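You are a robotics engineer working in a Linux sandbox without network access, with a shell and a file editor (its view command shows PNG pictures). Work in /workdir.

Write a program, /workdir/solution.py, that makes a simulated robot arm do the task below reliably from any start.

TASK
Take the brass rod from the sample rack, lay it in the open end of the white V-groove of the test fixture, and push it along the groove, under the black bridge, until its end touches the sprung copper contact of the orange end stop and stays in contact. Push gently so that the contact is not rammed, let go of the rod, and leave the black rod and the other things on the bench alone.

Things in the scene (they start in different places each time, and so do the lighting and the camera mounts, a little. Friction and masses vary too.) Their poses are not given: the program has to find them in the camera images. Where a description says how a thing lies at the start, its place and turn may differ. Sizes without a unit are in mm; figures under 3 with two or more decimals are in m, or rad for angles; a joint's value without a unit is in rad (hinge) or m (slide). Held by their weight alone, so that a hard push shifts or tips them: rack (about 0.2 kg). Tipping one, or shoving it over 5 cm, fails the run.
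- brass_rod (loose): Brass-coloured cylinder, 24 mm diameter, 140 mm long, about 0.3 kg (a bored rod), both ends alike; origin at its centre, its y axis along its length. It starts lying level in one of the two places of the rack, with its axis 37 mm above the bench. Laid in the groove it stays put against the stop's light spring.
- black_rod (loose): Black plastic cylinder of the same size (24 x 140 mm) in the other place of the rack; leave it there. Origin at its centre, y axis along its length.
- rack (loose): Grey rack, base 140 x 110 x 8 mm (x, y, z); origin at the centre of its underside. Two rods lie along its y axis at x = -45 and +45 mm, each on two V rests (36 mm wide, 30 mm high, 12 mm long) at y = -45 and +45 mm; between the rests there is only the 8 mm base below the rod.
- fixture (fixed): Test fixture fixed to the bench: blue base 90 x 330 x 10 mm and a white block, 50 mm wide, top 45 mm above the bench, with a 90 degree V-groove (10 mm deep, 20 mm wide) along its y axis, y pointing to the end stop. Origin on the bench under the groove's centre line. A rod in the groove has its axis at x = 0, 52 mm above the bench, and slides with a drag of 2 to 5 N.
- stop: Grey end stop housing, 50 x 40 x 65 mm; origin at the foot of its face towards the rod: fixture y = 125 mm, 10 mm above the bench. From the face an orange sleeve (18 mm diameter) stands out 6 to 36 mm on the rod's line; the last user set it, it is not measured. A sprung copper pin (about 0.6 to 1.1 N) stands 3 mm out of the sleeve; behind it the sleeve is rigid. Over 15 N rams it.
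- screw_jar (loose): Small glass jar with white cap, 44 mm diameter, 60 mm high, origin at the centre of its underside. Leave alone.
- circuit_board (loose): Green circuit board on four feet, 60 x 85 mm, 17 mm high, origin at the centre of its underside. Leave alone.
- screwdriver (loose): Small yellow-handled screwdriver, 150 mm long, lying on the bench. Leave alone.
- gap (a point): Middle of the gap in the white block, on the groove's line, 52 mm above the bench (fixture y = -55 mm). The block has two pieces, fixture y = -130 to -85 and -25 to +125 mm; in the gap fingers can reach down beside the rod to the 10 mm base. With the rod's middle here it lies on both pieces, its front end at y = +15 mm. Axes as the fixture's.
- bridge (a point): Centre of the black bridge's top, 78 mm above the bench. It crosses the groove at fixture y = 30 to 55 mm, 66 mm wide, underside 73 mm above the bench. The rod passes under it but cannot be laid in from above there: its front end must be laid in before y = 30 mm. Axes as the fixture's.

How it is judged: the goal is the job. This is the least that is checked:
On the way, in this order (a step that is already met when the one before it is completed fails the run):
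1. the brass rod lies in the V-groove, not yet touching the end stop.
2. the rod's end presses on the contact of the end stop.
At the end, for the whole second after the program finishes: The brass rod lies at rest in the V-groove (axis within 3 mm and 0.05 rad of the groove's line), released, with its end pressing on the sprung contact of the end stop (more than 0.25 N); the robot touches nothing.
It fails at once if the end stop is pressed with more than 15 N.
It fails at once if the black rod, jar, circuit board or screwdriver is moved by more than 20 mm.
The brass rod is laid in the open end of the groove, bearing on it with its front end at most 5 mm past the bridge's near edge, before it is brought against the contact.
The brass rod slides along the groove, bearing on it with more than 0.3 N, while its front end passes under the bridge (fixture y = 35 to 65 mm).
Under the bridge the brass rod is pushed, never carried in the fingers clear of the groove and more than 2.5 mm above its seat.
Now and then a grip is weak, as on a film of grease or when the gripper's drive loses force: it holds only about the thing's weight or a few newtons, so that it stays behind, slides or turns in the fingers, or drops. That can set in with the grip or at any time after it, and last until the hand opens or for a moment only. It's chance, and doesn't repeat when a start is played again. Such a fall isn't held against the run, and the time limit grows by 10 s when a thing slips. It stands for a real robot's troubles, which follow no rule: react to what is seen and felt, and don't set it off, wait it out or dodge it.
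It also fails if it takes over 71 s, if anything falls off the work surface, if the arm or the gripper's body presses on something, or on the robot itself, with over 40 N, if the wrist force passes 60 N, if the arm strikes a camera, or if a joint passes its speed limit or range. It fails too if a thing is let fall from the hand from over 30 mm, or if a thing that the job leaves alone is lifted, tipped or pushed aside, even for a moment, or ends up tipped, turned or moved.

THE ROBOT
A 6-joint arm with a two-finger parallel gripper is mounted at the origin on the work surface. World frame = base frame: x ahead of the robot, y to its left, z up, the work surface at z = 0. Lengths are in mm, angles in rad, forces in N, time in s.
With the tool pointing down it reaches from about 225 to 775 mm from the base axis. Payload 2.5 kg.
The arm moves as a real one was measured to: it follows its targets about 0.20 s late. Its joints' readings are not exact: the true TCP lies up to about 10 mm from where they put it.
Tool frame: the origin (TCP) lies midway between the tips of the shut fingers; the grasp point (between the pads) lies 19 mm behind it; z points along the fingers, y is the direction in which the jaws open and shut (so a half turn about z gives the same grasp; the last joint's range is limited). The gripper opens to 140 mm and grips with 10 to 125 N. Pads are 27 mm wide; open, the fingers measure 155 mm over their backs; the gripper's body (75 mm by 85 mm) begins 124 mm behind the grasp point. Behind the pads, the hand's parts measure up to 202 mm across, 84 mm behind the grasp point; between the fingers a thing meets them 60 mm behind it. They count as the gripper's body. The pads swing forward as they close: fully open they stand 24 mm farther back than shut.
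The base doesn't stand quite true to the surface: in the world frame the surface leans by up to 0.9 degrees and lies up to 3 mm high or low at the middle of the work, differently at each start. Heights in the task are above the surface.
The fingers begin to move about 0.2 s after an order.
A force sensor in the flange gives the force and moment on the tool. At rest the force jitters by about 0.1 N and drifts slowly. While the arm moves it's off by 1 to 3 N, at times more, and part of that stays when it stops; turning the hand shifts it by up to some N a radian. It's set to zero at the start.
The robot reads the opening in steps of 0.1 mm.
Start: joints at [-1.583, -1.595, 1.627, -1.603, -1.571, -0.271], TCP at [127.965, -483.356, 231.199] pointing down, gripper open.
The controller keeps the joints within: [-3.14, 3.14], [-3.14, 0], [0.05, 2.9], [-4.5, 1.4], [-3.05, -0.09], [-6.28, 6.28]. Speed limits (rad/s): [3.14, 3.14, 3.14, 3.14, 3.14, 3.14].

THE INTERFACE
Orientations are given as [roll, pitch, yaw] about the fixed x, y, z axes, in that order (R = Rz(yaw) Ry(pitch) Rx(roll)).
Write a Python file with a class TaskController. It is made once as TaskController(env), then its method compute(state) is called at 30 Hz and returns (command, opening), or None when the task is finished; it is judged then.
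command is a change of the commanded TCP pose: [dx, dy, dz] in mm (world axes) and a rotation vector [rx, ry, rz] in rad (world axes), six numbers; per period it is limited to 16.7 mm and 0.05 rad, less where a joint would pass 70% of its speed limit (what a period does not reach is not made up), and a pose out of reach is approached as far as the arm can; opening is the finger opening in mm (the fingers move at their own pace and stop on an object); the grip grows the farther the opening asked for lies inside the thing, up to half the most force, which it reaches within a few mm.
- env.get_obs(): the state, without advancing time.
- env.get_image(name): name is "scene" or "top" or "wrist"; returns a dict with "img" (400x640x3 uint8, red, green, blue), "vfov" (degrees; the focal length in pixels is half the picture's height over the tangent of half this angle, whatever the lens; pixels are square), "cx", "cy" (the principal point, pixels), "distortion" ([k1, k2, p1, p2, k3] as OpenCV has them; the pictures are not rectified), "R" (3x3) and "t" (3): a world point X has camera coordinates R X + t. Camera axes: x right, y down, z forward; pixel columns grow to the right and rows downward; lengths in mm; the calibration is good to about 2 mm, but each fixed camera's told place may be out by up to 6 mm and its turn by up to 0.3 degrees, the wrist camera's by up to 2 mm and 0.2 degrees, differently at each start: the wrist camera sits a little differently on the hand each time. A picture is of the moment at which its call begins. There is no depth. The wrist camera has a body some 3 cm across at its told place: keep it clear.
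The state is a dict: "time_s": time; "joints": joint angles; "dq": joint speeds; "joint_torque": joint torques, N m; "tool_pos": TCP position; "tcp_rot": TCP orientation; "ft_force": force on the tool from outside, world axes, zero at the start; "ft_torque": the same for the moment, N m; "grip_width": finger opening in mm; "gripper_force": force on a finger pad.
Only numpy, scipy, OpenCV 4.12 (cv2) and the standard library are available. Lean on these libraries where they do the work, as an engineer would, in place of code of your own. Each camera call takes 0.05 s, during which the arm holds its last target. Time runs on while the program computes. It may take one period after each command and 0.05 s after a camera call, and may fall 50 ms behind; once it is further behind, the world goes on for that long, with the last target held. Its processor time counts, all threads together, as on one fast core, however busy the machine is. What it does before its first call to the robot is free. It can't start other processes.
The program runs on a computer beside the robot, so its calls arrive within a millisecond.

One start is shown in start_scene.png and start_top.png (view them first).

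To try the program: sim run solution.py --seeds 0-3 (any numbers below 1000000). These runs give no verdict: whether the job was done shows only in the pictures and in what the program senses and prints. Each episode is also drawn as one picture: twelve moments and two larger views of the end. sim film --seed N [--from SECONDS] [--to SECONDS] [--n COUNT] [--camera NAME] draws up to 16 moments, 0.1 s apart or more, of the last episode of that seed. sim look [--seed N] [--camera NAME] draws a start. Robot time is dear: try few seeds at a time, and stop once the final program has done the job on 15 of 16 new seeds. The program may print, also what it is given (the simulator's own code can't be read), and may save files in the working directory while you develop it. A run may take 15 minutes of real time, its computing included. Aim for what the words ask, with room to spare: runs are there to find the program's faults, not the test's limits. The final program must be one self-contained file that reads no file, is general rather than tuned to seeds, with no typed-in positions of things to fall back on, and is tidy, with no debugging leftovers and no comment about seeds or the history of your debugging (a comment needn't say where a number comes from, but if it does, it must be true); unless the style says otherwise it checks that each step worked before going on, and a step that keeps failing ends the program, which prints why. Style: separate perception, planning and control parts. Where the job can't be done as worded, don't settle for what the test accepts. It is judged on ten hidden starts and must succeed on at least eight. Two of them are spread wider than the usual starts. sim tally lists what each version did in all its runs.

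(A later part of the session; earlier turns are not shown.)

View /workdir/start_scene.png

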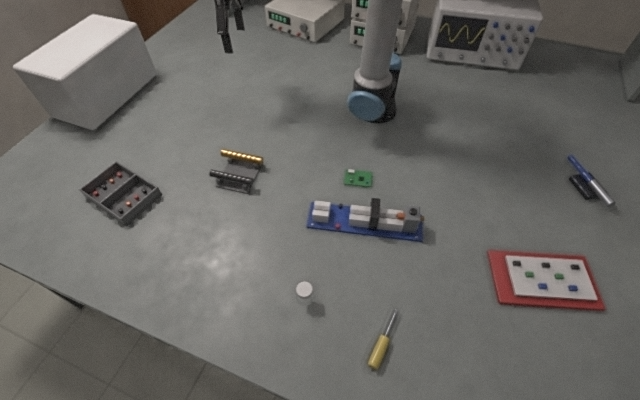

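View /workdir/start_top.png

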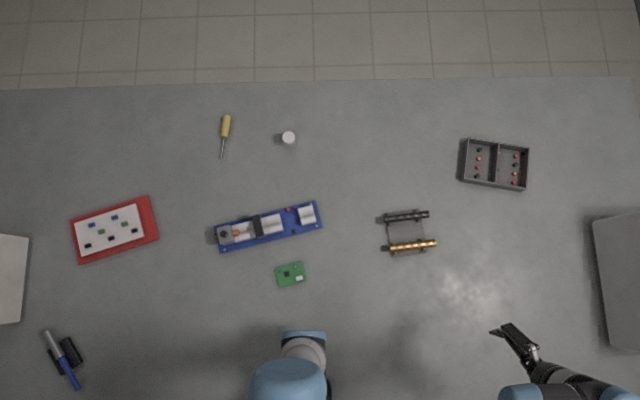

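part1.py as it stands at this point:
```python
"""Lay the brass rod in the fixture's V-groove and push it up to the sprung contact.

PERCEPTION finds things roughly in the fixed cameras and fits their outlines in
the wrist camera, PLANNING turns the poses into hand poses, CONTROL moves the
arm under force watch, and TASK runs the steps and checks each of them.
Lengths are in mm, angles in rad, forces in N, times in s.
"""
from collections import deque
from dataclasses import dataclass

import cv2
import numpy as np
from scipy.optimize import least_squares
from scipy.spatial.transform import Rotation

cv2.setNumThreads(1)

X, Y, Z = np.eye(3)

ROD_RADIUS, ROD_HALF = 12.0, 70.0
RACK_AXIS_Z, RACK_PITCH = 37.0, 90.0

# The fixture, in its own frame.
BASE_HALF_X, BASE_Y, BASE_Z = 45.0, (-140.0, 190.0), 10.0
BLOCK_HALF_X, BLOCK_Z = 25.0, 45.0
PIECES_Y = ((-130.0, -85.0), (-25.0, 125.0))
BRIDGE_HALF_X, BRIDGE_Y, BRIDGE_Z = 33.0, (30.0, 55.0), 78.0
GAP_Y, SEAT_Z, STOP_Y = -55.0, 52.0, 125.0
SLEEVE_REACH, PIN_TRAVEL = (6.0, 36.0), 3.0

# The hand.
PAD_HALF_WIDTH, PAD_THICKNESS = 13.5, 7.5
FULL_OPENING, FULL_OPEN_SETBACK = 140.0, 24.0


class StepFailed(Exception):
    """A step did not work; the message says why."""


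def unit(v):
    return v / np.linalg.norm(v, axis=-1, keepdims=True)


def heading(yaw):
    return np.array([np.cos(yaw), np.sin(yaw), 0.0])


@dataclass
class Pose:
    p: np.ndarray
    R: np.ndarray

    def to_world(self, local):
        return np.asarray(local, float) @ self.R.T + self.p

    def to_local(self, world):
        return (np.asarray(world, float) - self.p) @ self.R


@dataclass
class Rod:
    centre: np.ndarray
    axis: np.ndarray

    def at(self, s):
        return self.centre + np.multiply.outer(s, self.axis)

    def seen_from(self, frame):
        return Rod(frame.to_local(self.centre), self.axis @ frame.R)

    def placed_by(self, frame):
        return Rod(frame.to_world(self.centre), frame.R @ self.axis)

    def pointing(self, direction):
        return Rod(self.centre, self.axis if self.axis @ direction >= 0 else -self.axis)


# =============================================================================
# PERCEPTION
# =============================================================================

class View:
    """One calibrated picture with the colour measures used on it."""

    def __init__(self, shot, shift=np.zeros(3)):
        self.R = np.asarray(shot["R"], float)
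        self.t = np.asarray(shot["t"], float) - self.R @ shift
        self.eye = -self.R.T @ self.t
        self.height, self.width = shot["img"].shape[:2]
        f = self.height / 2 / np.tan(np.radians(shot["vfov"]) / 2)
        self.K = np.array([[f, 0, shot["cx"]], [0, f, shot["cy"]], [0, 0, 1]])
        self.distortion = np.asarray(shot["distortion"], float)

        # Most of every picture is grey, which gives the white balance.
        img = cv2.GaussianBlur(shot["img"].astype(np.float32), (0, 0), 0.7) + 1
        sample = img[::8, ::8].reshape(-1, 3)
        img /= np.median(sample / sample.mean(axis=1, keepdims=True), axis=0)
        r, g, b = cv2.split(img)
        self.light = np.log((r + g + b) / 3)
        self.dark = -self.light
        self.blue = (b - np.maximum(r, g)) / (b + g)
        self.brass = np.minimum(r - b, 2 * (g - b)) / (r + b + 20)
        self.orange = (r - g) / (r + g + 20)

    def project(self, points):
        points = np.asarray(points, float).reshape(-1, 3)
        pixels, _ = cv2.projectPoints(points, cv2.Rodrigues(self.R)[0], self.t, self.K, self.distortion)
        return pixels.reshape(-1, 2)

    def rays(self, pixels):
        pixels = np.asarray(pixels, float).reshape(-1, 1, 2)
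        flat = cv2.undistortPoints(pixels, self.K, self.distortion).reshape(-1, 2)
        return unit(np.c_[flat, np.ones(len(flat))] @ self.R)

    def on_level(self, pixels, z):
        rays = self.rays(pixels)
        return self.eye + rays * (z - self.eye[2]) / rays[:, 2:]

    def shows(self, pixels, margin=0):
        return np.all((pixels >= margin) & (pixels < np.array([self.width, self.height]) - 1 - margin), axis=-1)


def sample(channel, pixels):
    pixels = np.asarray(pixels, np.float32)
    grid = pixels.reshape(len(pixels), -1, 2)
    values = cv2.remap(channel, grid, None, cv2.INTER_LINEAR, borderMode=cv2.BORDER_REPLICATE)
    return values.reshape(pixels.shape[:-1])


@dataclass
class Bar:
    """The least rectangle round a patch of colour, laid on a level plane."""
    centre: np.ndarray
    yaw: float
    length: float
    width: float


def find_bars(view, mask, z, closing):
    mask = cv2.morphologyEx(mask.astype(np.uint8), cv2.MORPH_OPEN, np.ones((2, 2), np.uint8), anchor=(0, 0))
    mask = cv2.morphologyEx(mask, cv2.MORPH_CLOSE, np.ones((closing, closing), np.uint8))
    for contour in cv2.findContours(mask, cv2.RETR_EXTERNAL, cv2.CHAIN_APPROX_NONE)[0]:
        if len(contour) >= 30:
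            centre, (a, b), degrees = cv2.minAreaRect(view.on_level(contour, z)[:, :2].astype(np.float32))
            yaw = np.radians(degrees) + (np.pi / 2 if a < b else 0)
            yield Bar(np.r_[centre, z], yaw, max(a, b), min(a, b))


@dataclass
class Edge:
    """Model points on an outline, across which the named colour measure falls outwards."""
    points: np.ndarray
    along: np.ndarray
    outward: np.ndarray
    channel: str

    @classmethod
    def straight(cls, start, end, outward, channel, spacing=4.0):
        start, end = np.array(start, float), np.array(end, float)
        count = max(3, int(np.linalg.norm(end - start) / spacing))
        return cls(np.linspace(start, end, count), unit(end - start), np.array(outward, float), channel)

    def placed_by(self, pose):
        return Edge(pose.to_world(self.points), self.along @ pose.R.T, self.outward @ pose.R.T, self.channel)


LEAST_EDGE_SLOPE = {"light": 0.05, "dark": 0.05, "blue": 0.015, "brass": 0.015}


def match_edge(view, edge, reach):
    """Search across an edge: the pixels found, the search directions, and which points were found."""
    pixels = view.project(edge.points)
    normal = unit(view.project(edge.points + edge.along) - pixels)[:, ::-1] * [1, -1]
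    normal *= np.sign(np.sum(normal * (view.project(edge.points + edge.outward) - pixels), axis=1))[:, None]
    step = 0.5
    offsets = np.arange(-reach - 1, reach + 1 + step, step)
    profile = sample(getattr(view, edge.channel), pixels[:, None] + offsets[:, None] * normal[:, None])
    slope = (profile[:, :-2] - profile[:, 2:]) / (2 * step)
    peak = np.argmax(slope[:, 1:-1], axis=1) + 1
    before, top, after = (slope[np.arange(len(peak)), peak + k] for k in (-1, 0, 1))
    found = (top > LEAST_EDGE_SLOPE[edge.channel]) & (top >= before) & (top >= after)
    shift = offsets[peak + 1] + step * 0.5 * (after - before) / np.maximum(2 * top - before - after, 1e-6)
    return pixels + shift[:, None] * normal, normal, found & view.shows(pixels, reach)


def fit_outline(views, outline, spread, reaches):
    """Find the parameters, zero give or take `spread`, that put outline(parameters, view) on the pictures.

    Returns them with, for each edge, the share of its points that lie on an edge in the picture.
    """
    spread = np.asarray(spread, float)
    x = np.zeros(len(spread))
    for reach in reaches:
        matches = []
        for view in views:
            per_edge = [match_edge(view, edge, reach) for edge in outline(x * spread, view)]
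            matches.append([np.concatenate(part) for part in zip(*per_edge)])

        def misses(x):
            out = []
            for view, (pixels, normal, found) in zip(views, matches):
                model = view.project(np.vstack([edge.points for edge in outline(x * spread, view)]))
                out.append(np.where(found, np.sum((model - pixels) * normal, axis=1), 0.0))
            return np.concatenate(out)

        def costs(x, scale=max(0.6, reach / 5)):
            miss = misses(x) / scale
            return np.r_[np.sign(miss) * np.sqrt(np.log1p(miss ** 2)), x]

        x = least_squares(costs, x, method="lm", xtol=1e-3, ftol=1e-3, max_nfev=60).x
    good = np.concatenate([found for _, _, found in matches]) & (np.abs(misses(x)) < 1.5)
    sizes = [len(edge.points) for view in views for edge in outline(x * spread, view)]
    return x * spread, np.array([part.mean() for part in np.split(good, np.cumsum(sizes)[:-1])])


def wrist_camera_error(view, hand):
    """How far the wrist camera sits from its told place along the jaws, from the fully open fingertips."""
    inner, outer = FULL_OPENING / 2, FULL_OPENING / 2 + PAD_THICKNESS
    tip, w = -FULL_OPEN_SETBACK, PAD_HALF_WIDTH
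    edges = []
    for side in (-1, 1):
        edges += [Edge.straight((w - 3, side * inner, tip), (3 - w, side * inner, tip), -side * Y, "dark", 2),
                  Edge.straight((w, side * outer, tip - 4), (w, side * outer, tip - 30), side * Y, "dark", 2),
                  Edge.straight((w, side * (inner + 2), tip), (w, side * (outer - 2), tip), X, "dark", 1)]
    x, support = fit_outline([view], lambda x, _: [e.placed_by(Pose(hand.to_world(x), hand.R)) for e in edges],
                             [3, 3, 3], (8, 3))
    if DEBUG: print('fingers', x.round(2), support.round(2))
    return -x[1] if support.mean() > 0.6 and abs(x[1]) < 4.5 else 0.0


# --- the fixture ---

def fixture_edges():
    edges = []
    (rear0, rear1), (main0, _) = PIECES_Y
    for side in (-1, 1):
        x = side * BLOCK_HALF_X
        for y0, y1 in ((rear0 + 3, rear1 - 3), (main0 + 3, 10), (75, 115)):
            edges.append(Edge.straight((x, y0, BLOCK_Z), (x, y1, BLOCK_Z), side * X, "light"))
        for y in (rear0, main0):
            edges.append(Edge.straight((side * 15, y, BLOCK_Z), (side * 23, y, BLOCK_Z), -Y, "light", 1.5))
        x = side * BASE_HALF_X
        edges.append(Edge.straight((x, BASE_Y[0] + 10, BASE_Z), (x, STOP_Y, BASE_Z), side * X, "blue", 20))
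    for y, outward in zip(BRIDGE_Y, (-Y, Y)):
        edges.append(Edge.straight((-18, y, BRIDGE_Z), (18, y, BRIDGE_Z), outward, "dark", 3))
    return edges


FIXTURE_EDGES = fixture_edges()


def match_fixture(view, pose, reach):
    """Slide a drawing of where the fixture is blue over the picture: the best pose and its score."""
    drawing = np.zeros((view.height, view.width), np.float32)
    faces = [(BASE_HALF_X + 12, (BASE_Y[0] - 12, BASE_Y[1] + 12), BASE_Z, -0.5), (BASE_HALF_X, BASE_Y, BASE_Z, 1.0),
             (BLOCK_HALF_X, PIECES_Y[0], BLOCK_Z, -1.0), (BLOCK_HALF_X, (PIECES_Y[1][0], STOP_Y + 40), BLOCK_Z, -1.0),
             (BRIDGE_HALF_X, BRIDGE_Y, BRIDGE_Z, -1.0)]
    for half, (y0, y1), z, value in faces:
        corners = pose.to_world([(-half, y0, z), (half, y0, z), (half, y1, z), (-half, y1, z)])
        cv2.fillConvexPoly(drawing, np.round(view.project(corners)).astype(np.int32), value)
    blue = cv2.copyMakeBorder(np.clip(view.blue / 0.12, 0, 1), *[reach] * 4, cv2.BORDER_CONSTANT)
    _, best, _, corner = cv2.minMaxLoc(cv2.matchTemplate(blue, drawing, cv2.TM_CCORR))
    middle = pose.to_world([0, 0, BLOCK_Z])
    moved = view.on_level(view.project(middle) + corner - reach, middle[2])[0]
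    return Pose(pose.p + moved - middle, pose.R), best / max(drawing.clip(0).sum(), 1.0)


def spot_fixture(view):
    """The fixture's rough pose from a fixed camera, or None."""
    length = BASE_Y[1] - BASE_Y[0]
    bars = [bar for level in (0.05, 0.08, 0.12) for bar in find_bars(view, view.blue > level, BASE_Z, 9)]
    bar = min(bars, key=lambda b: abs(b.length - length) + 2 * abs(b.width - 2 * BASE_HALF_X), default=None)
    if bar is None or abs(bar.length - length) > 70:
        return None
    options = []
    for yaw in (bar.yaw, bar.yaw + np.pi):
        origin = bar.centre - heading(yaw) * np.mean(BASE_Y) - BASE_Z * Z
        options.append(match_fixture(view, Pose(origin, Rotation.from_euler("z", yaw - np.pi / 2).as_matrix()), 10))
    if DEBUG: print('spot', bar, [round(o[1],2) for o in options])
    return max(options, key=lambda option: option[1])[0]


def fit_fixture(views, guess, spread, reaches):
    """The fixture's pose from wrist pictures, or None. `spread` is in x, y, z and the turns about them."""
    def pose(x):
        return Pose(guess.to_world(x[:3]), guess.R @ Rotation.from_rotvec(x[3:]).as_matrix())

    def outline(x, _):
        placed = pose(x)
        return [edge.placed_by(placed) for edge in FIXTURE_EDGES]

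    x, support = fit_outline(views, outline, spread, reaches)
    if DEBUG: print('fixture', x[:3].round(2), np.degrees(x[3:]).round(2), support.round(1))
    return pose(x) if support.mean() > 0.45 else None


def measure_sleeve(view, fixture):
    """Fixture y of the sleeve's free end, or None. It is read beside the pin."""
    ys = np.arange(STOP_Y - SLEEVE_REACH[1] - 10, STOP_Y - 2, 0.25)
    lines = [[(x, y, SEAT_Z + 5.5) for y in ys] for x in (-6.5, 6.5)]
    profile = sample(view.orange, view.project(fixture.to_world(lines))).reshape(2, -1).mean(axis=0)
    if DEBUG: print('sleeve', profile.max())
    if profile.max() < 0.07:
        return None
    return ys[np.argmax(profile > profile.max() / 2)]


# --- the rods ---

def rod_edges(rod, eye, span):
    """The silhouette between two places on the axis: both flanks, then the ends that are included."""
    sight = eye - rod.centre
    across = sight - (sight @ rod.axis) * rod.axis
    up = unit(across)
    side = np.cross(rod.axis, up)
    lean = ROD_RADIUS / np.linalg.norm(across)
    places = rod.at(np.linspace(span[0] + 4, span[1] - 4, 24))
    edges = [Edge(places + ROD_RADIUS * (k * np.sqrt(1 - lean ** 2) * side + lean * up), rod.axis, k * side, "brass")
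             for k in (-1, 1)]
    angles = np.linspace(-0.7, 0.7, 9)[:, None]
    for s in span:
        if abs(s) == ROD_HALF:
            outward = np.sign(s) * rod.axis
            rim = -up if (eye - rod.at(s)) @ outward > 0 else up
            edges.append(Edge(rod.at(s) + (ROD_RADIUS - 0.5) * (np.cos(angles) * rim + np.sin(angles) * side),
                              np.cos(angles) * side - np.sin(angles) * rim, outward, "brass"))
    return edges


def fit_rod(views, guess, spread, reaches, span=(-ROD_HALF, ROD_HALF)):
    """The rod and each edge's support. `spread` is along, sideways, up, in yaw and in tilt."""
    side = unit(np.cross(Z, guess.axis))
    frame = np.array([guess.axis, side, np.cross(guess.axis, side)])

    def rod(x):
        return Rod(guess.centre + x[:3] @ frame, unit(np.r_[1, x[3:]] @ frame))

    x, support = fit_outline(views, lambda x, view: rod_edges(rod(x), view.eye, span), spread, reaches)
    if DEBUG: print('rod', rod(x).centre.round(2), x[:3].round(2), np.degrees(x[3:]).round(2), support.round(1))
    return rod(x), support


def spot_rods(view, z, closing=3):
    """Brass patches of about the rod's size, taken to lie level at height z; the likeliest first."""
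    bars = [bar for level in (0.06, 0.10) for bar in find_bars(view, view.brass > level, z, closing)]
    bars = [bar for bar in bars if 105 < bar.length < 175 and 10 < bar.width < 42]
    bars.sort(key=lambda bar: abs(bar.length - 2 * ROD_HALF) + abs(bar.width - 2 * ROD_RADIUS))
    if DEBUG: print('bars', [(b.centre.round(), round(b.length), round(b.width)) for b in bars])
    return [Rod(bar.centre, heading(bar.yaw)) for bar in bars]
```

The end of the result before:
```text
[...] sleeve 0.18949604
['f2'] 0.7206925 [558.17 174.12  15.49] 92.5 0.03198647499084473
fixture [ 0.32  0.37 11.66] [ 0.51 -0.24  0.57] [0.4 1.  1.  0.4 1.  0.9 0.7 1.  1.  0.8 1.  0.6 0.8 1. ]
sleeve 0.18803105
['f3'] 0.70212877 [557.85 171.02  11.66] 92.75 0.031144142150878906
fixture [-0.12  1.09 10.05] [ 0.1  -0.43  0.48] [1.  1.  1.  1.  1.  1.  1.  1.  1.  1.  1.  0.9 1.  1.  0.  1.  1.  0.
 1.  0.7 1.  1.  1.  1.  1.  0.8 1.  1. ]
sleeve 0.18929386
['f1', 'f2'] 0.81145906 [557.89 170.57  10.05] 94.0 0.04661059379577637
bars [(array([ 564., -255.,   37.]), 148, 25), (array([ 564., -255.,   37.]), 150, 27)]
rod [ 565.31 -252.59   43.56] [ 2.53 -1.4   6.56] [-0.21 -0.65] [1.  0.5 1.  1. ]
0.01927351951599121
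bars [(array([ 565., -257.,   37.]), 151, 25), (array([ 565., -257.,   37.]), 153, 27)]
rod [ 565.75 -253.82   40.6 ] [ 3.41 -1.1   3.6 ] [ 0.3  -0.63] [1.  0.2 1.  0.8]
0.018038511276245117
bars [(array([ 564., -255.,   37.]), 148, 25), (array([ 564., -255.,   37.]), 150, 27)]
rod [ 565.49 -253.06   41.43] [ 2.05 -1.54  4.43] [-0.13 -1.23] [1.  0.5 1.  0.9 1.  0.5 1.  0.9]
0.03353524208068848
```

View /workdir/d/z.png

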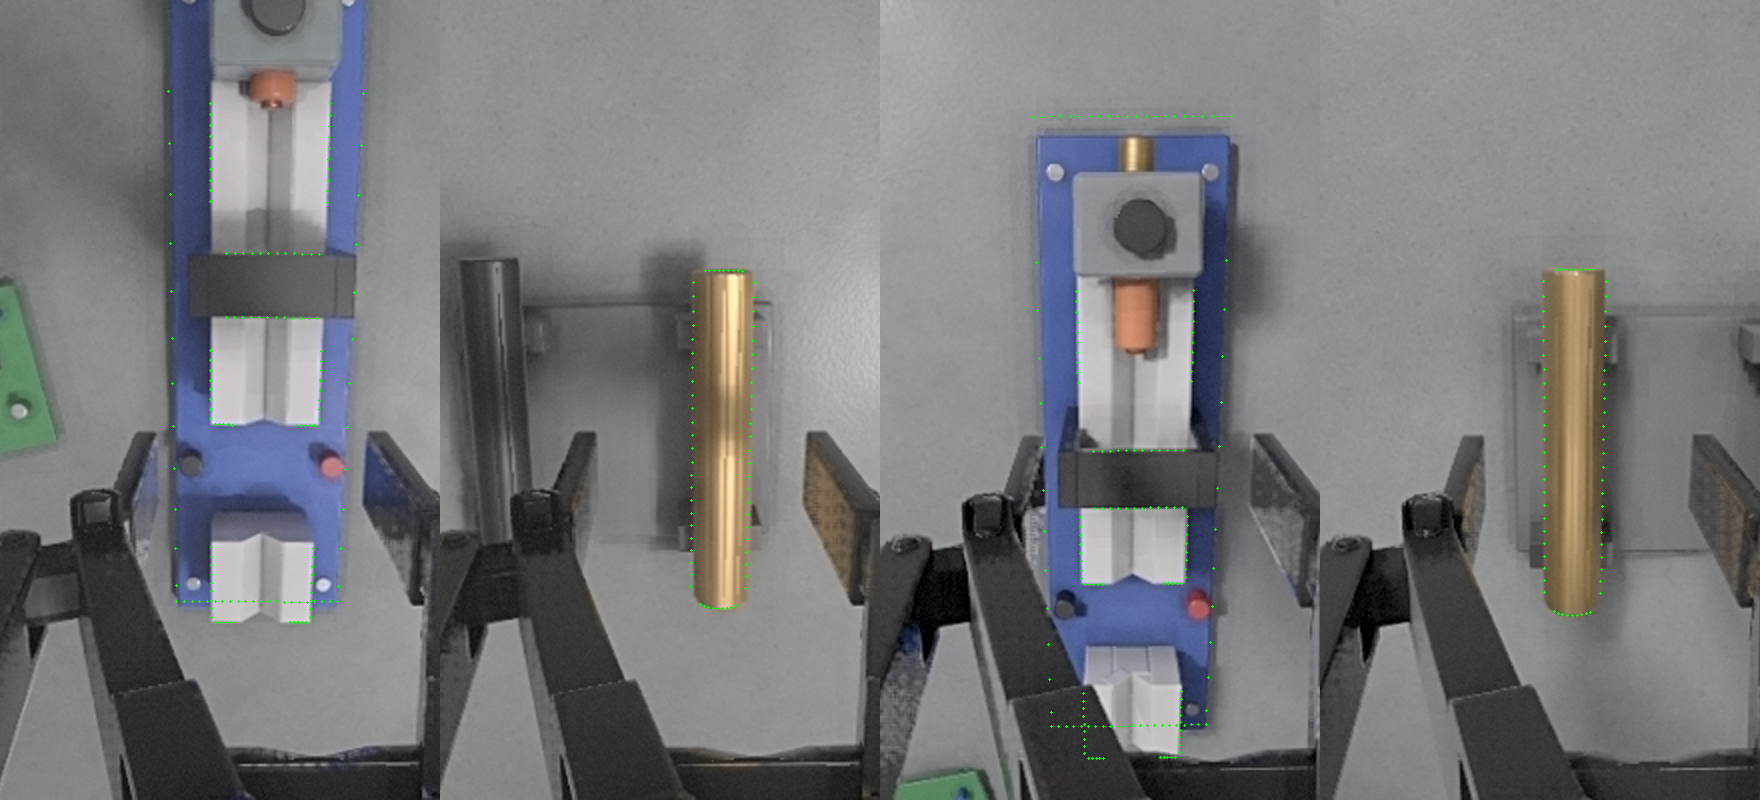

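```bash
cd /workdir; sed -i 's|self.light = np.log((r + g + b) / 3)|self.light = (r + g + b) / (3 * np.median(sample))|; s|(-140.0, 190.0)|(-145.0, 185.0)|; s|"light": 0.05, "dark": 0.05|"light": 0.04, "dark": 0.04|' part1.py
cat > off2.py <<'E'
exec(open('off1.py').read().split('outs=[]')[0])
outs=[]
for f in sorted(glob.glob('d/s_*.pkl')):
    sh={t:(im,st) for t,im,st in pickle.load(open(f,'rb'))[0]}
    V={k:View(a[0]) for k,a in sh.items()};DEBUG=False
    fx=spot_fixture(V['top'])
    for k in ('w0','f3'):
        h=hand(sh[k][1]); print(h.to_local(V[k].eye).round(2),V[k].K[0,0],V[k].K[:2,2],V[k].distortion)
    DEBUG=True;e=wrist_camera_error(V['w0'],hand(sh['w0'][1]));DEBUG=False
    o=cv2.resize(sh['f3'][0]['img'][...,::-1],None,fx=8,fy=8,interpolation=cv2.INTER_CUBIC)
    for p in V['f3'].project(h.to_world([(13.5,y-e,0) for y in (-7.5,0,7.5)])): cv2.circle(o,tuple(np.round(p*8+3.5).astype(int).tolist()),3,(0,255,0),-1)
    outs.append(o[1600:2100,2450:3000])
    for sc in (0.99,1,1.01):
        V={k:View(a[0]) for k,a in sh.items()}
        for v in V.values(): v.K[0,0]*=sc;v.K[1,1]*=sc
        for ks in (['f1'],['f2'],['f3'],['f1','f2'],['f1','f3'],['f1','f2','f3']):
            g,_=match_fixture(V[ks[0]],fx,40)
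            p=fit_fixture([V[k] for k in ks],g,[8,8,8,.02,.02,.05],(7,4,2)); print(sc,ks,p.to_world([0,-55,52]).round(2),np.degrees(p.R[2,:2]).round(2),measure_sleeve(V[ks[-1]],p))
cv2.imwrite('d/z.png',np.hstack(outs))
E
python3 off2.py
```

View /workdir/d/z.png

```text
[  82.55  -16.27 -223.32] 341.395143932455 [321.17202225 194.82799253] [-0.07256982  0.          0.          0.          0.        ]
[  82.55  -16.27 -223.32] 341.395143932455 [321.17202225 194.82799253] [-0.07256982  0.          0.          0.          0.        ]
fingers [-1.07 -3.28 -2.44] [1. 1. 1. 1. 1. 1.]
0.99 ['f1'] [474.27 -42.07  59.92] [0.44 0.81] None
0.99 ['f2'] [475.35 -41.19  59.92] [0.03 0.2 ] 114.5
0.99 ['f3'] [474.16 -42.19  57.83] [0.45 0.44] None
0.99 ['f1', 'f2'] [474.96 -41.84  58.24] [ 0.23 -0.32] 115.75
0.99 ['f1', 'f3'] [474.21 -42.1   58.66] [0.44 0.44] None
0.99 ['f1', 'f2', 'f3'] [474.61 -41.95  57.59] [ 0.32 -0.5 ] None
1 ['f1'] [474.08 -42.78  56.87] [0.37 0.76] None
1 ['f2'] [475.14 -41.81  57.1 ] [0.05 0.31] 114.25
1 ['f3'] [474.02 -42.73  55.33] [0.38 0.33] None
1 ['f1', 'f2'] [474.77 -42.53  55.14] [ 0.15 -0.29] 115.75
1 ['f1', 'f3'] [474.02 -42.76  56.02] [0.43 0.54] None
1 ['f1', 'f2', 'f3'] [474.45 -42.59  54.72] [ 0.26 -0.43] None
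1.01 ['f1'] [473.89 -43.47  53.84] [0.29 0.71] None
1.01 ['f2'] [474.95 -42.54  53.91] [0.01 0.29] 114.5
1.01 ['f3'] [473.87 -43.24  52.82] [0.36 0.21] None
1.01 ['f1', 'f2'] [474.57 -43.22  52.04] [ 0.1  -0.26] 115.75
1.01 ['f1', 'f3'] [473.86 -43.4   53.38] [0.31 0.6 ] None
1.01 ['f1', 'f2', 'f3'] [474.28 -43.21  52.05] [ 0.16 -0.38] None
[  82.55  -16.27 -223.32] 341.395143932455 [321.17202225 194.82799253] [-0.07256982  0.          0.          0.          0.        ]
[  82.55  -16.27 -223.32] 341.395143932455 [321.17202225 194.82799253] [-0.07256982  0.          0.          0.          0.        ]
fingers [-2.26 -0.99 -1.32] [1.   1.   1.   1.   1.   0.33]
0.99 ['f1'] [541.88 118.93  66.23] [0.67 0.52] 93.0
0.99 ['f2'] [542.62 119.97  66.82] [0.24 0.47] 93.25
0.99 ['f3'] [542.11 118.44  65.03] [0.31 0.4 ] 92.75
0.99 ['f1', 'f2'] [542.11 118.58  64.92] [0.44 0.09] 94.0
0.99 ['f1', 'f3'] [541.9  118.57  65.3 ] [0.49 0.36] 92.75
0.99 ['f1', 'f2', 'f3'] [542.07 118.42  64.65] [0.39 0.09] 93.0
1 ['f1'] [541.67 118.17  62.83] [0.65 0.53] 93.0
1 ['f2'] [542.37 119.18  63.45] [0.21 0.59] 93.25
1 ['f3'] [541.95 117.9   62.56] [0.26 0.37] 92.75
1 ['f1', 'f2'] [541.88 117.88  61.77] [0.44 0.18] 94.0
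1 ['f1', 'f3'] [541.72 118.04  62.67] [0.53 0.47] 92.75
1 ['f1', 'f2', 'f3'] [541.86 117.88  61.92] [0.42 0.17] 93.0
1.01 ['f1'] [541.44 117.44  59.53] [0.67 0.58] 93.25
1.01 ['f2'] [542.15 118.47  60.34] [0.16 0.69] 93.25
1.01 ['f3'] [541.74 117.38  60.1 ] [0.27 0.4 ] 92.75
1.01 ['f1', 'f2'] [541.65 117.2   58.63] [0.44 0.28] 94.0
1.01 ['f1', 'f3'] [541.53 117.49  60.05] [0.55 0.59] 92.75
1.01 ['f1', 'f2', 'f3'] [541.66 117.29  59.1 ] [0.41 0.26] 93.25
```

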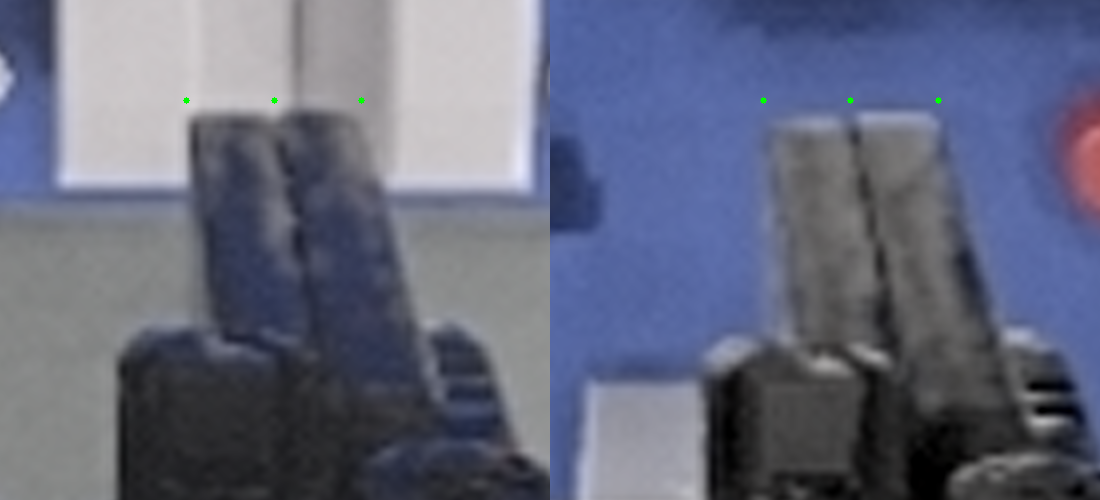

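```bash
cd /workdir; python3 -c "import matplotlib; print(matplotlib.__version__)"; cat > off3.py <<'E'
import pickle,numpy as np
log=pickle.load(open('d/s_566_195.pkl','rb'))[1][1:]
for st,p in log:
    if 5.3<st['time_s']<7.2 or st['time_s']>10.5: print(round(st['time_s'],3),p.round(2),st['tool_pos'].round(2),st['ft_force'].round(2),st['ft_torque'].round(3),round(st['grip_width'],1))
E
python3 off3.py
```

```text
5.317 [ 570.17 -265.37  150.  ] [ 570.17 -265.37  150.01] [ -5.58 -17.45   0.04] [-0.584  0.161  0.177] 69.9
5.35 [ 570.17 -265.37  150.  ] [ 570.17 -265.37  150.  ] [ -5.25 -17.     0.49] [-0.592  0.158  0.189] 69.9
5.433 [ 570.16 -265.29  149.72] [ 570.17 -265.37  150.  ] [ -5.41 -17.14  -0.13] [-0.569  0.163  0.184] 69.9
5.467 [ 570.13 -264.8   148.  ] [ 570.17 -265.37  150.  ] [ -5.44 -17.23   0.15] [-0.58   0.163  0.179] 69.9
5.5 [ 570.05 -263.69  144.1 ] [ 570.19 -265.34  149.95] [ -5.68 -17.53  -0.03] [-0.596  0.167  0.171] 69.9
5.533 [ 569.93 -261.91  137.86] [ 570.24 -265.25  149.7 ] [ -5.19 -17.75   0.59] [-0.607  0.151  0.185] 69.9
5.567 [ 569.76 -259.56  129.62] [ 570.24 -265.06  148.87] [ -5.72 -18.17   1.45] [-0.618  0.162  0.18 ] 69.9
5.6 [ 569.57 -256.83  120.03] [ 570.31 -264.7   147.27] [ -5.65 -17.68   1.95] [-0.631  0.18   0.177] 69.9
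5.633 [ 569.37 -253.96  109.97] [ 570.38 -264.    144.5 ] [ -6.23 -17.31   1.86] [-0.642  0.162  0.175] 69.9
5.667 [ 569.18 -251.23  100.38] [ 570.42 -262.89  140.34] [ -3.78 -17.83   2.94] [-0.671  0.135  0.181] 69.9
5.7 [ 569.02 -248.88   92.14] [ 570.4  -261.41  134.85] [ -5.04 -18.32   2.22] [-0.638  0.147  0.193] 69.9
5.733 [ 568.89 -247.1    85.9 ] [ 570.35 -259.59  128.29] [ -3.94 -18.59   3.01] [-0.634  0.158  0.181] 69.9
5.767 [ 568.82 -245.99   82.  ] [ 570.22 -257.55  121.02] [ -4.17 -18.68   0.73] [-0.587  0.157  0.167] 69.9
5.8 [ 568.78 -245.5    80.28] [ 570.03 -255.42  113.58] [ -4.43 -17.72   0.11] [-0.565  0.158  0.181] 69.9
5.833 [ 568.78 -245.42   80.  ] [ 569.79 -253.35  106.51] [ -4.34 -18.23  -1.38] [-0.557  0.133  0.18 ] 69.9
5.867 [ 568.78 -245.42   80.  ] [ 569.51 -251.48  100.24] [ -4.72 -18.49  -0.94] [-0.54   0.136  0.182] 69.9
5.9 [ 568.78 -245.42   80.  ] [ 569.27 -249.91   95.07] [ -5.44 -18.93  -0.17] [-0.544  0.173  0.181] 69.9
5.933 [ 568.78 -245.42   80.  ] [ 569.08 -248.69   91.06] [ -3.97 -16.58  -0.35] [-0.524  0.162  0.178] 69.9
5.967 [ 568.78 -245.42   80.  ] [ 568.96 -247.77   88.04] [ -4.2  -17.39   0.52] [-0.547  0.149  0.181] 69.9
6.0 [ 568.78 -245.42   80.  ] [ 568.89 -247.1    85.81] [ -4.17 -16.42  -0.11] [-0.554  0.147  0.194] 69.9
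6.033 [ 568.78 -245.42   80.  ] [ 568.85 -246.62   84.18] [ -5.01 -17.04  -0.41] [-0.554  0.139  0.191] 69.9
6.067 [ 568.78 -245.42   80.  ] [ 568.82 -246.28   83.02] [-5.110e+00 -1.671e+01  1.000e-02] [-0.556  0.139  0.184] 69.9
6.1 [ 568.78 -245.42   80.  ] [ 568.86 -246.08   82.23] [ -4.96 -16.58  -0.17] [-0.563  0.136  0.17 ] 69.9
6.133 [ 568.78 -245.42   80.  ] [ 568.82 -245.88   81.59] [ -5.6  -17.45  -0.45] [-0.586  0.148  0.183] 69.9
6.167 [ 568.78 -245.42   80.  ] [ 568.8  -245.74   81.13] [ -5.49 -17.32   0.13] [-0.568  0.144  0.179] 69.9
6.2 [ 568.78 -245.42   80.  ] [ 568.79 -245.64   80.8 ] [ -4.92 -17.38   0.1 ] [-0.586  0.132  0.183] 69.9
6.233 [ 568.78 -245.42   80.  ] [ 568.78 -245.58   80.57] [ -5.22 -17.74  -0.  ] [-0.594  0.15   0.186] 69.9
6.267 [ 568.78 -245.42   80.  ] [ 568.78 -245.53   80.4 ] [ -5.17 -17.92  -0.28] [-0.588  0.146  0.181] 69.9
6.3 [ 568.78 -245.42   80.  ] [ 568.78 -245.5    80.3 ] [ -5.21 -17.61  -0.15] [-0.582  0.16   0.173] 69.9
6.333 [ 568.78 -245.42   80.  ] [ 568.78 -245.48   80.2 ] [ -4.96 -17.53  -0.12] [-0.581  0.137  0.164] 69.9
6.417 [ 568.78 -245.42   80.28] [ 568.78 -245.44   80.09] [ -4.99 -17.29  -0.26] [-0.581  0.153  0.172] 69.9
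6.45 [ 568.78 -245.42   82.  ] [ 568.78 -245.43   80.07] [ -5.   -17.33  -0.08] [-0.591  0.147  0.181] 69.9
6.483 [ 568.78 -245.42   85.9 ] [ 568.76 -245.42   80.1 ] [ -5.1  -17.39  -0.25] [-0.599  0.149  0.177] 69.9
6.517 [ 568.78 -245.42   92.14] [ 568.7  -245.38   80.33] [ -5.36 -17.79  -0.89] [-0.593  0.133  0.163] 69.9
6.55 [ 568.78 -245.42  100.38] [ 568.64 -245.33   81.07] [ -5.79 -17.99  -1.42] [-0.583  0.146  0.17 ] 69.9
6.583 [ 568.78 -245.42  109.97] [ 568.56 -245.28   82.68] [ -5.73 -17.67  -1.96] [-0.567  0.156  0.173] 69.9
6.617 [ 568.78 -245.42  120.03] [ 568.51 -245.23   85.46] [ -5.58 -16.77  -2.29] [-0.573  0.158  0.189] 69.9
6.65 [ 568.78 -245.42  129.62] [ 568.5  -245.24   89.57] [ -4.21 -17.71  -2.78] [-0.589  0.132  0.177] 69.9
6.683 [ 568.78 -245.42  137.86] [ 568.57 -245.29   95.  ] [ -3.31 -17.65  -1.45] [-0.571  0.169  0.19 ] 69.9
6.717 [ 568.78 -245.42  144.1 ] [ 568.72 -245.39  101.51] [ -4.38 -18.34  -0.58] [-0.58   0.156  0.166] 69.9
6.75 [ 568.78 -245.42  148.  ] [ 568.91 -245.53  108.72] [ -5.06 -17.85  -0.7 ] [-0.568  0.151  0.182] 69.9
6.783 [ 568.78 -245.42  149.72] [ 569.11 -245.67  116.13] [ -5.87 -18.33  -0.74] [-0.599  0.161  0.18 ] 69.9
6.817 [ 568.78 -245.42  150.  ] [ 569.28 -245.78  123.21] [ -4.64 -18.11  -0.21] [-0.597  0.139  0.177] 69.9
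6.85 [ 568.78 -245.41  150.  ] [ 569.39 -245.85  129.5 ] [ -3.62 -17.61   2.  ] [-0.591  0.146  0.176] 69.9
6.883 [ 568.77 -245.31  150.01] [ 569.42 -245.88  134.71] [ -4.13 -17.43   2.38] [-0.582  0.127  0.188] 69.9
6.917 [ 568.76 -245.07  150.02] [ 569.39 -245.85  138.78] [ -6.45 -17.26   1.4 ] [-0.583  0.147  0.173] 69.9
6.95 [ 568.75 -244.6   150.04] [ 569.31 -245.77  141.84] [ -5.69 -17.55   0.94] [-0.586  0.17   0.177] 69.9
6.983 [ 568.72 -243.86  150.08] [ 569.21 -245.66  144.11] [ -5.24 -17.26   0.27] [-0.605  0.158  0.179] 69.9
7.017 [ 568.69 -242.79  150.13] [ 569.11 -245.48  145.76] [ -5.37 -17.7   -0.24] [-0.599  0.142  0.19 ] 69.9
7.05 [ 568.64 -241.35  150.2 ] [ 569.02 -245.2   146.96] [ -5.18 -18.2    0.03] [-0.628  0.144  0.179] 69.9
7.083 [ 568.58 -239.49  150.29] [ 568.94 -244.8   147.84] [ -4.94 -17.54  -0.39] [-0.619  0.142  0.173] 69.9
7.117 [ 568.5  -237.19  150.41] [ 568.87 -244.2   148.47] [ -5.44 -17.24  -0.06] [-0.631  0.147  0.197] 69.9
7.15 [ 568.41 -234.41  150.55] [ 568.8  -243.37  148.96] [ -5.1  -17.48   0.19] [-0.643  0.158  0.197] 69.9
7.183 [ 568.3  -231.14  150.71] [ 568.73 -242.26  149.32] [ -5.47 -17.4   -0.03] [-0.649  0.126  0.178] 69.9
10.533 [578.31 233.51 130.  ] [578.22 233.25 130.12] [ -7.99 -15.69  -0.07] [-0.518  0.241  0.173] 69.9
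10.567 [578.31 233.51 130.  ] [578.24 233.32 130.08] [ -8.28 -16.    -0.04] [-0.503  0.244  0.171] 69.9
10.65 [578.26 233.36 129.95] [578.28 233.43 130.03] [ -7.94 -15.76   0.26] [-0.516  0.242  0.18 ] 69.9
10.683 [577.96 232.36 129.65] [578.29 233.45 130.02] [ -7.84 -15.66   0.17] [-0.508  0.243  0.172] 69.9
10.717 [577.24 229.95 128.94] [578.3  233.42 130.  ] [ -8.   -15.74   0.44] [-0.495  0.237  0.181] 69.9
10.75 [576.   225.83 127.71] [578.27 233.22 129.96] [ -8.33 -15.52   0.36] [-0.462  0.224  0.171] 69.9
10.783 [574.22 219.95 125.95] [578.13 232.77 129.82] [ -8.48 -15.54   0.46] [-0.403  0.218  0.176] 69.9
10.817 [571.95 212.41 123.7 ] [577.76 231.71 129.44] [ -8.03 -15.42   0.35] [-0.362  0.191  0.194] 69.9
10.85 [569.27 203.51 121.05] [577.24 229.82 128.9 ] [ -8.07 -14.66  -0.25] [-0.31   0.197  0.17 ] 64.1
10.883 [566.29 193.63 118.1 ] [576.41 226.86 128.04] [ -7.39 -14.07   0.97] [-0.279  0.165  0.177] 56.0
10.917 [563.17 183.25 115.  ] [575.23 222.71 126.81] [ -6.27 -14.41  -0.1 ] [-0.273  0.171  0.163] 47.7
10.95 [560.04 172.86 111.9 ] [573.72 217.34 125.23] [ -5.96 -14.74   0.07] [-0.286  0.161  0.166] 39.3
10.983 [557.06 162.98 108.95] [571.89 210.81 123.31] [ -7.07 -14.69   0.08] [-0.322  0.182  0.175] 31.0
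11.017 [554.38 154.08 106.3 ] [569.79 203.33 121.12] [ -6.91 -15.22   0.94] [-0.367  0.194  0.168] 22.6
11.05 [552.11 146.55 104.05] [567.47 195.14 118.73] [ -5.39 -14.23   0.27] [-0.423  0.197  0.172] 14.3
11.083 [550.33 140.66 102.29] [565.02 186.57 116.2 ] [ -7.73 -16.39  -1.59] [-0.51   0.214  0.168] 6.0
11.117 [549.09 136.55 101.06] [562.51 177.99 113.67] [ -9.14 -17.16  -0.65] [-0.566  0.248  0.167] 0.7
11.15 [548.37 134.14 100.35] [560.06 169.74 111.22] [ -9.2  -15.92  -1.33] [-0.625  0.254  0.189] 0.0
11.183 [548.07 133.14 100.05] [557.74 162.18 108.97] [ -9.29 -15.56  -1.94] [-0.668  0.266  0.176] 0.0
11.217 [548.02 132.98 100.  ] [555.66 155.55 106.97] [ -9.82 -15.54  -2.54] [-0.707  0.294  0.156] 0.0
11.25 [548.02 132.98 100.  ] [553.88 150.01 105.3 ] [-8.240e+00 -1.604e+01 -1.000e-02] [-0.693  0.303  0.179] 0.0
11.283 [548.02 132.98 100.  ] [552.42 145.61 103.96] [ -8.92 -16.61  -0.4 ] [-0.682  0.284  0.171] 0.0
11.317 [548.02 132.98 100.  ] [551.29 142.23 102.93] [ -8.83 -17.23  -0.36] [-0.66   0.271  0.177] 0.0
11.35 [548.02 132.98 100.  ] [550.43 139.7  102.15] [ -8.86 -16.02  -0.15] [-0.604  0.283  0.164] 0.0
11.383 [548.02 132.98 100.  ] [549.79 137.84 101.58] [ -8.44 -16.14  -0.17] [-0.57   0.273  0.172] 0.0
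11.417 [548.02 132.98 100.  ] [549.3  136.48 101.15] [ -8.03 -16.69  -1.12] [-0.573  0.241  0.17 ] 0.0
11.45 [548.02 132.98 100.  ] [548.97 135.5  100.86] [ -7.98 -15.86  -0.96] [-0.551  0.247  0.17 ] 0.0
11.483 [548.02 132.98 100.  ] [548.75 134.78 100.66] [ -8.02 -15.38  -1.04] [-0.538  0.248  0.178] 0.0
11.517 [548.02 132.98 100.  ] [548.53 134.27 100.46] [ -7.98 -15.46  -0.52] [-0.527  0.24   0.18 ] 0.0
11.55 [548.02 132.98 100.  ] [548.37 133.91 100.32] [ -7.68 -14.98  -0.11] [-0.52   0.245  0.172] 0.0
11.583 [548.02 132.98 100.  ] [548.27 133.64 100.23] [ -7.76 -15.15  -0.33] [-0.516  0.235  0.167] 0.0
11.617 [548.02 132.98 100.  ] [548.2  133.45 100.16] [ -8.12 -15.22  -0.09] [-0.506  0.238  0.18 ] 0.0
11.65 [548.02 132.98 100.  ] [548.15 133.31 100.12] [ -7.82 -14.94   0.33] [-0.497  0.235  0.171] 0.0
11.683 [548.02 132.98 100.  ] [548.11 133.22 100.09] [ -7.68 -15.15   0.34] [-0.513  0.25   0.177] 0.0
11.717 [548.02 132.98 100.  ] [548.09 133.15 100.06] [ -7.84 -15.19  -0.  ] [-0.505  0.225  0.156] 0.0
11.75 [548.02 132.98 100.  ] [548.07 133.1  100.05] [ -7.59 -15.52   0.06] [-0.486  0.233  0.155] 0.0
11.783 [548.02 132.98 100.  ] [548.05 133.07 100.03] [ -7.29 -15.24   0.02] [-0.504  0.233  0.181] 0.0
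11.817 [548.02 132.98 100.  ] [548.04 133.05 100.02] [ -7.52 -15.34  -0.3 ] [-0.497  0.218  0.177] 0.0
11.85 [548.02 132.98 100.  ] [548.04 133.03 100.02] [ -7.79 -15.27   0.07] [-0.517  0.235  0.168] 0.0
11.883 [548.02 132.98 100.  ] [548.03 133.01 100.  ] [ -7.79 -15.22  -0.11] [-0.499  0.228  0.169] 0.0
11.917 [548.02 132.98 100.  ] [548.03 133.   100.  ] [ -7.43 -15.25  -0.03] [-0.489  0.215  0.176] 0.0
11.95 [548.02 132.98 100.  ] [548.02 133.   100.  ] [ -7.44 -15.22  -0.38] [-0.491  0.21   0.175] 0.0
11.983 [548.02 132.98 100.  ] [548.02 132.99 100.  ] [ -7.36 -15.11   0.02] [-0.495  0.231  0.175] 0.0
12.017 [548.02 132.98 100.  ] [548.02 132.99 100.  ] [ -7.43 -15.09  -0.25] [-0.484  0.241  0.156] 0.0
12.05 [548.02 132.98 100.  ] [548.02 132.99 100.  ] [ -7.79 -15.14  -0.17] [-0.491  0.237  0.158] 0.0
12.083 [548.02 132.98 100.  ] [548.02 132.99 100.01] [ -7.64 -15.27   0.06] [-0.512  0.23   0.168] 0.0
12.117 [548.02 132.98 100.  ] [548.03 132.99 100.01] [ -7.32 -15.06  -0.23] [-0.474  0.231  0.169] 0.0
12.15 [548.02 132.98 100.  ] [548.02 132.98 100.  ] [ -7.5  -15.13  -0.08] [-0.502  0.211  0.18 ] 0.0
12.183 [548.02 132.98 100.  ] [548.02 132.98 100.  ] [ -7.57 -15.02  -0.08] [-0.487  0.217  0.172] 0.0
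12.217 [548.02 132.98 100.  ] [548.02 132.98 100.  ] [ -7.76 -14.9   -0.18] [-0.5    0.221  0.164] 0.0
Traceback (most recent call last):
  File "<string>", line 1, in <module>
    import matplotlib; print(matplotlib.__version__)
    ^^^^^^^^^^^^^^^^^
ModuleNotFoundError: No module named 'matplotlib'
```

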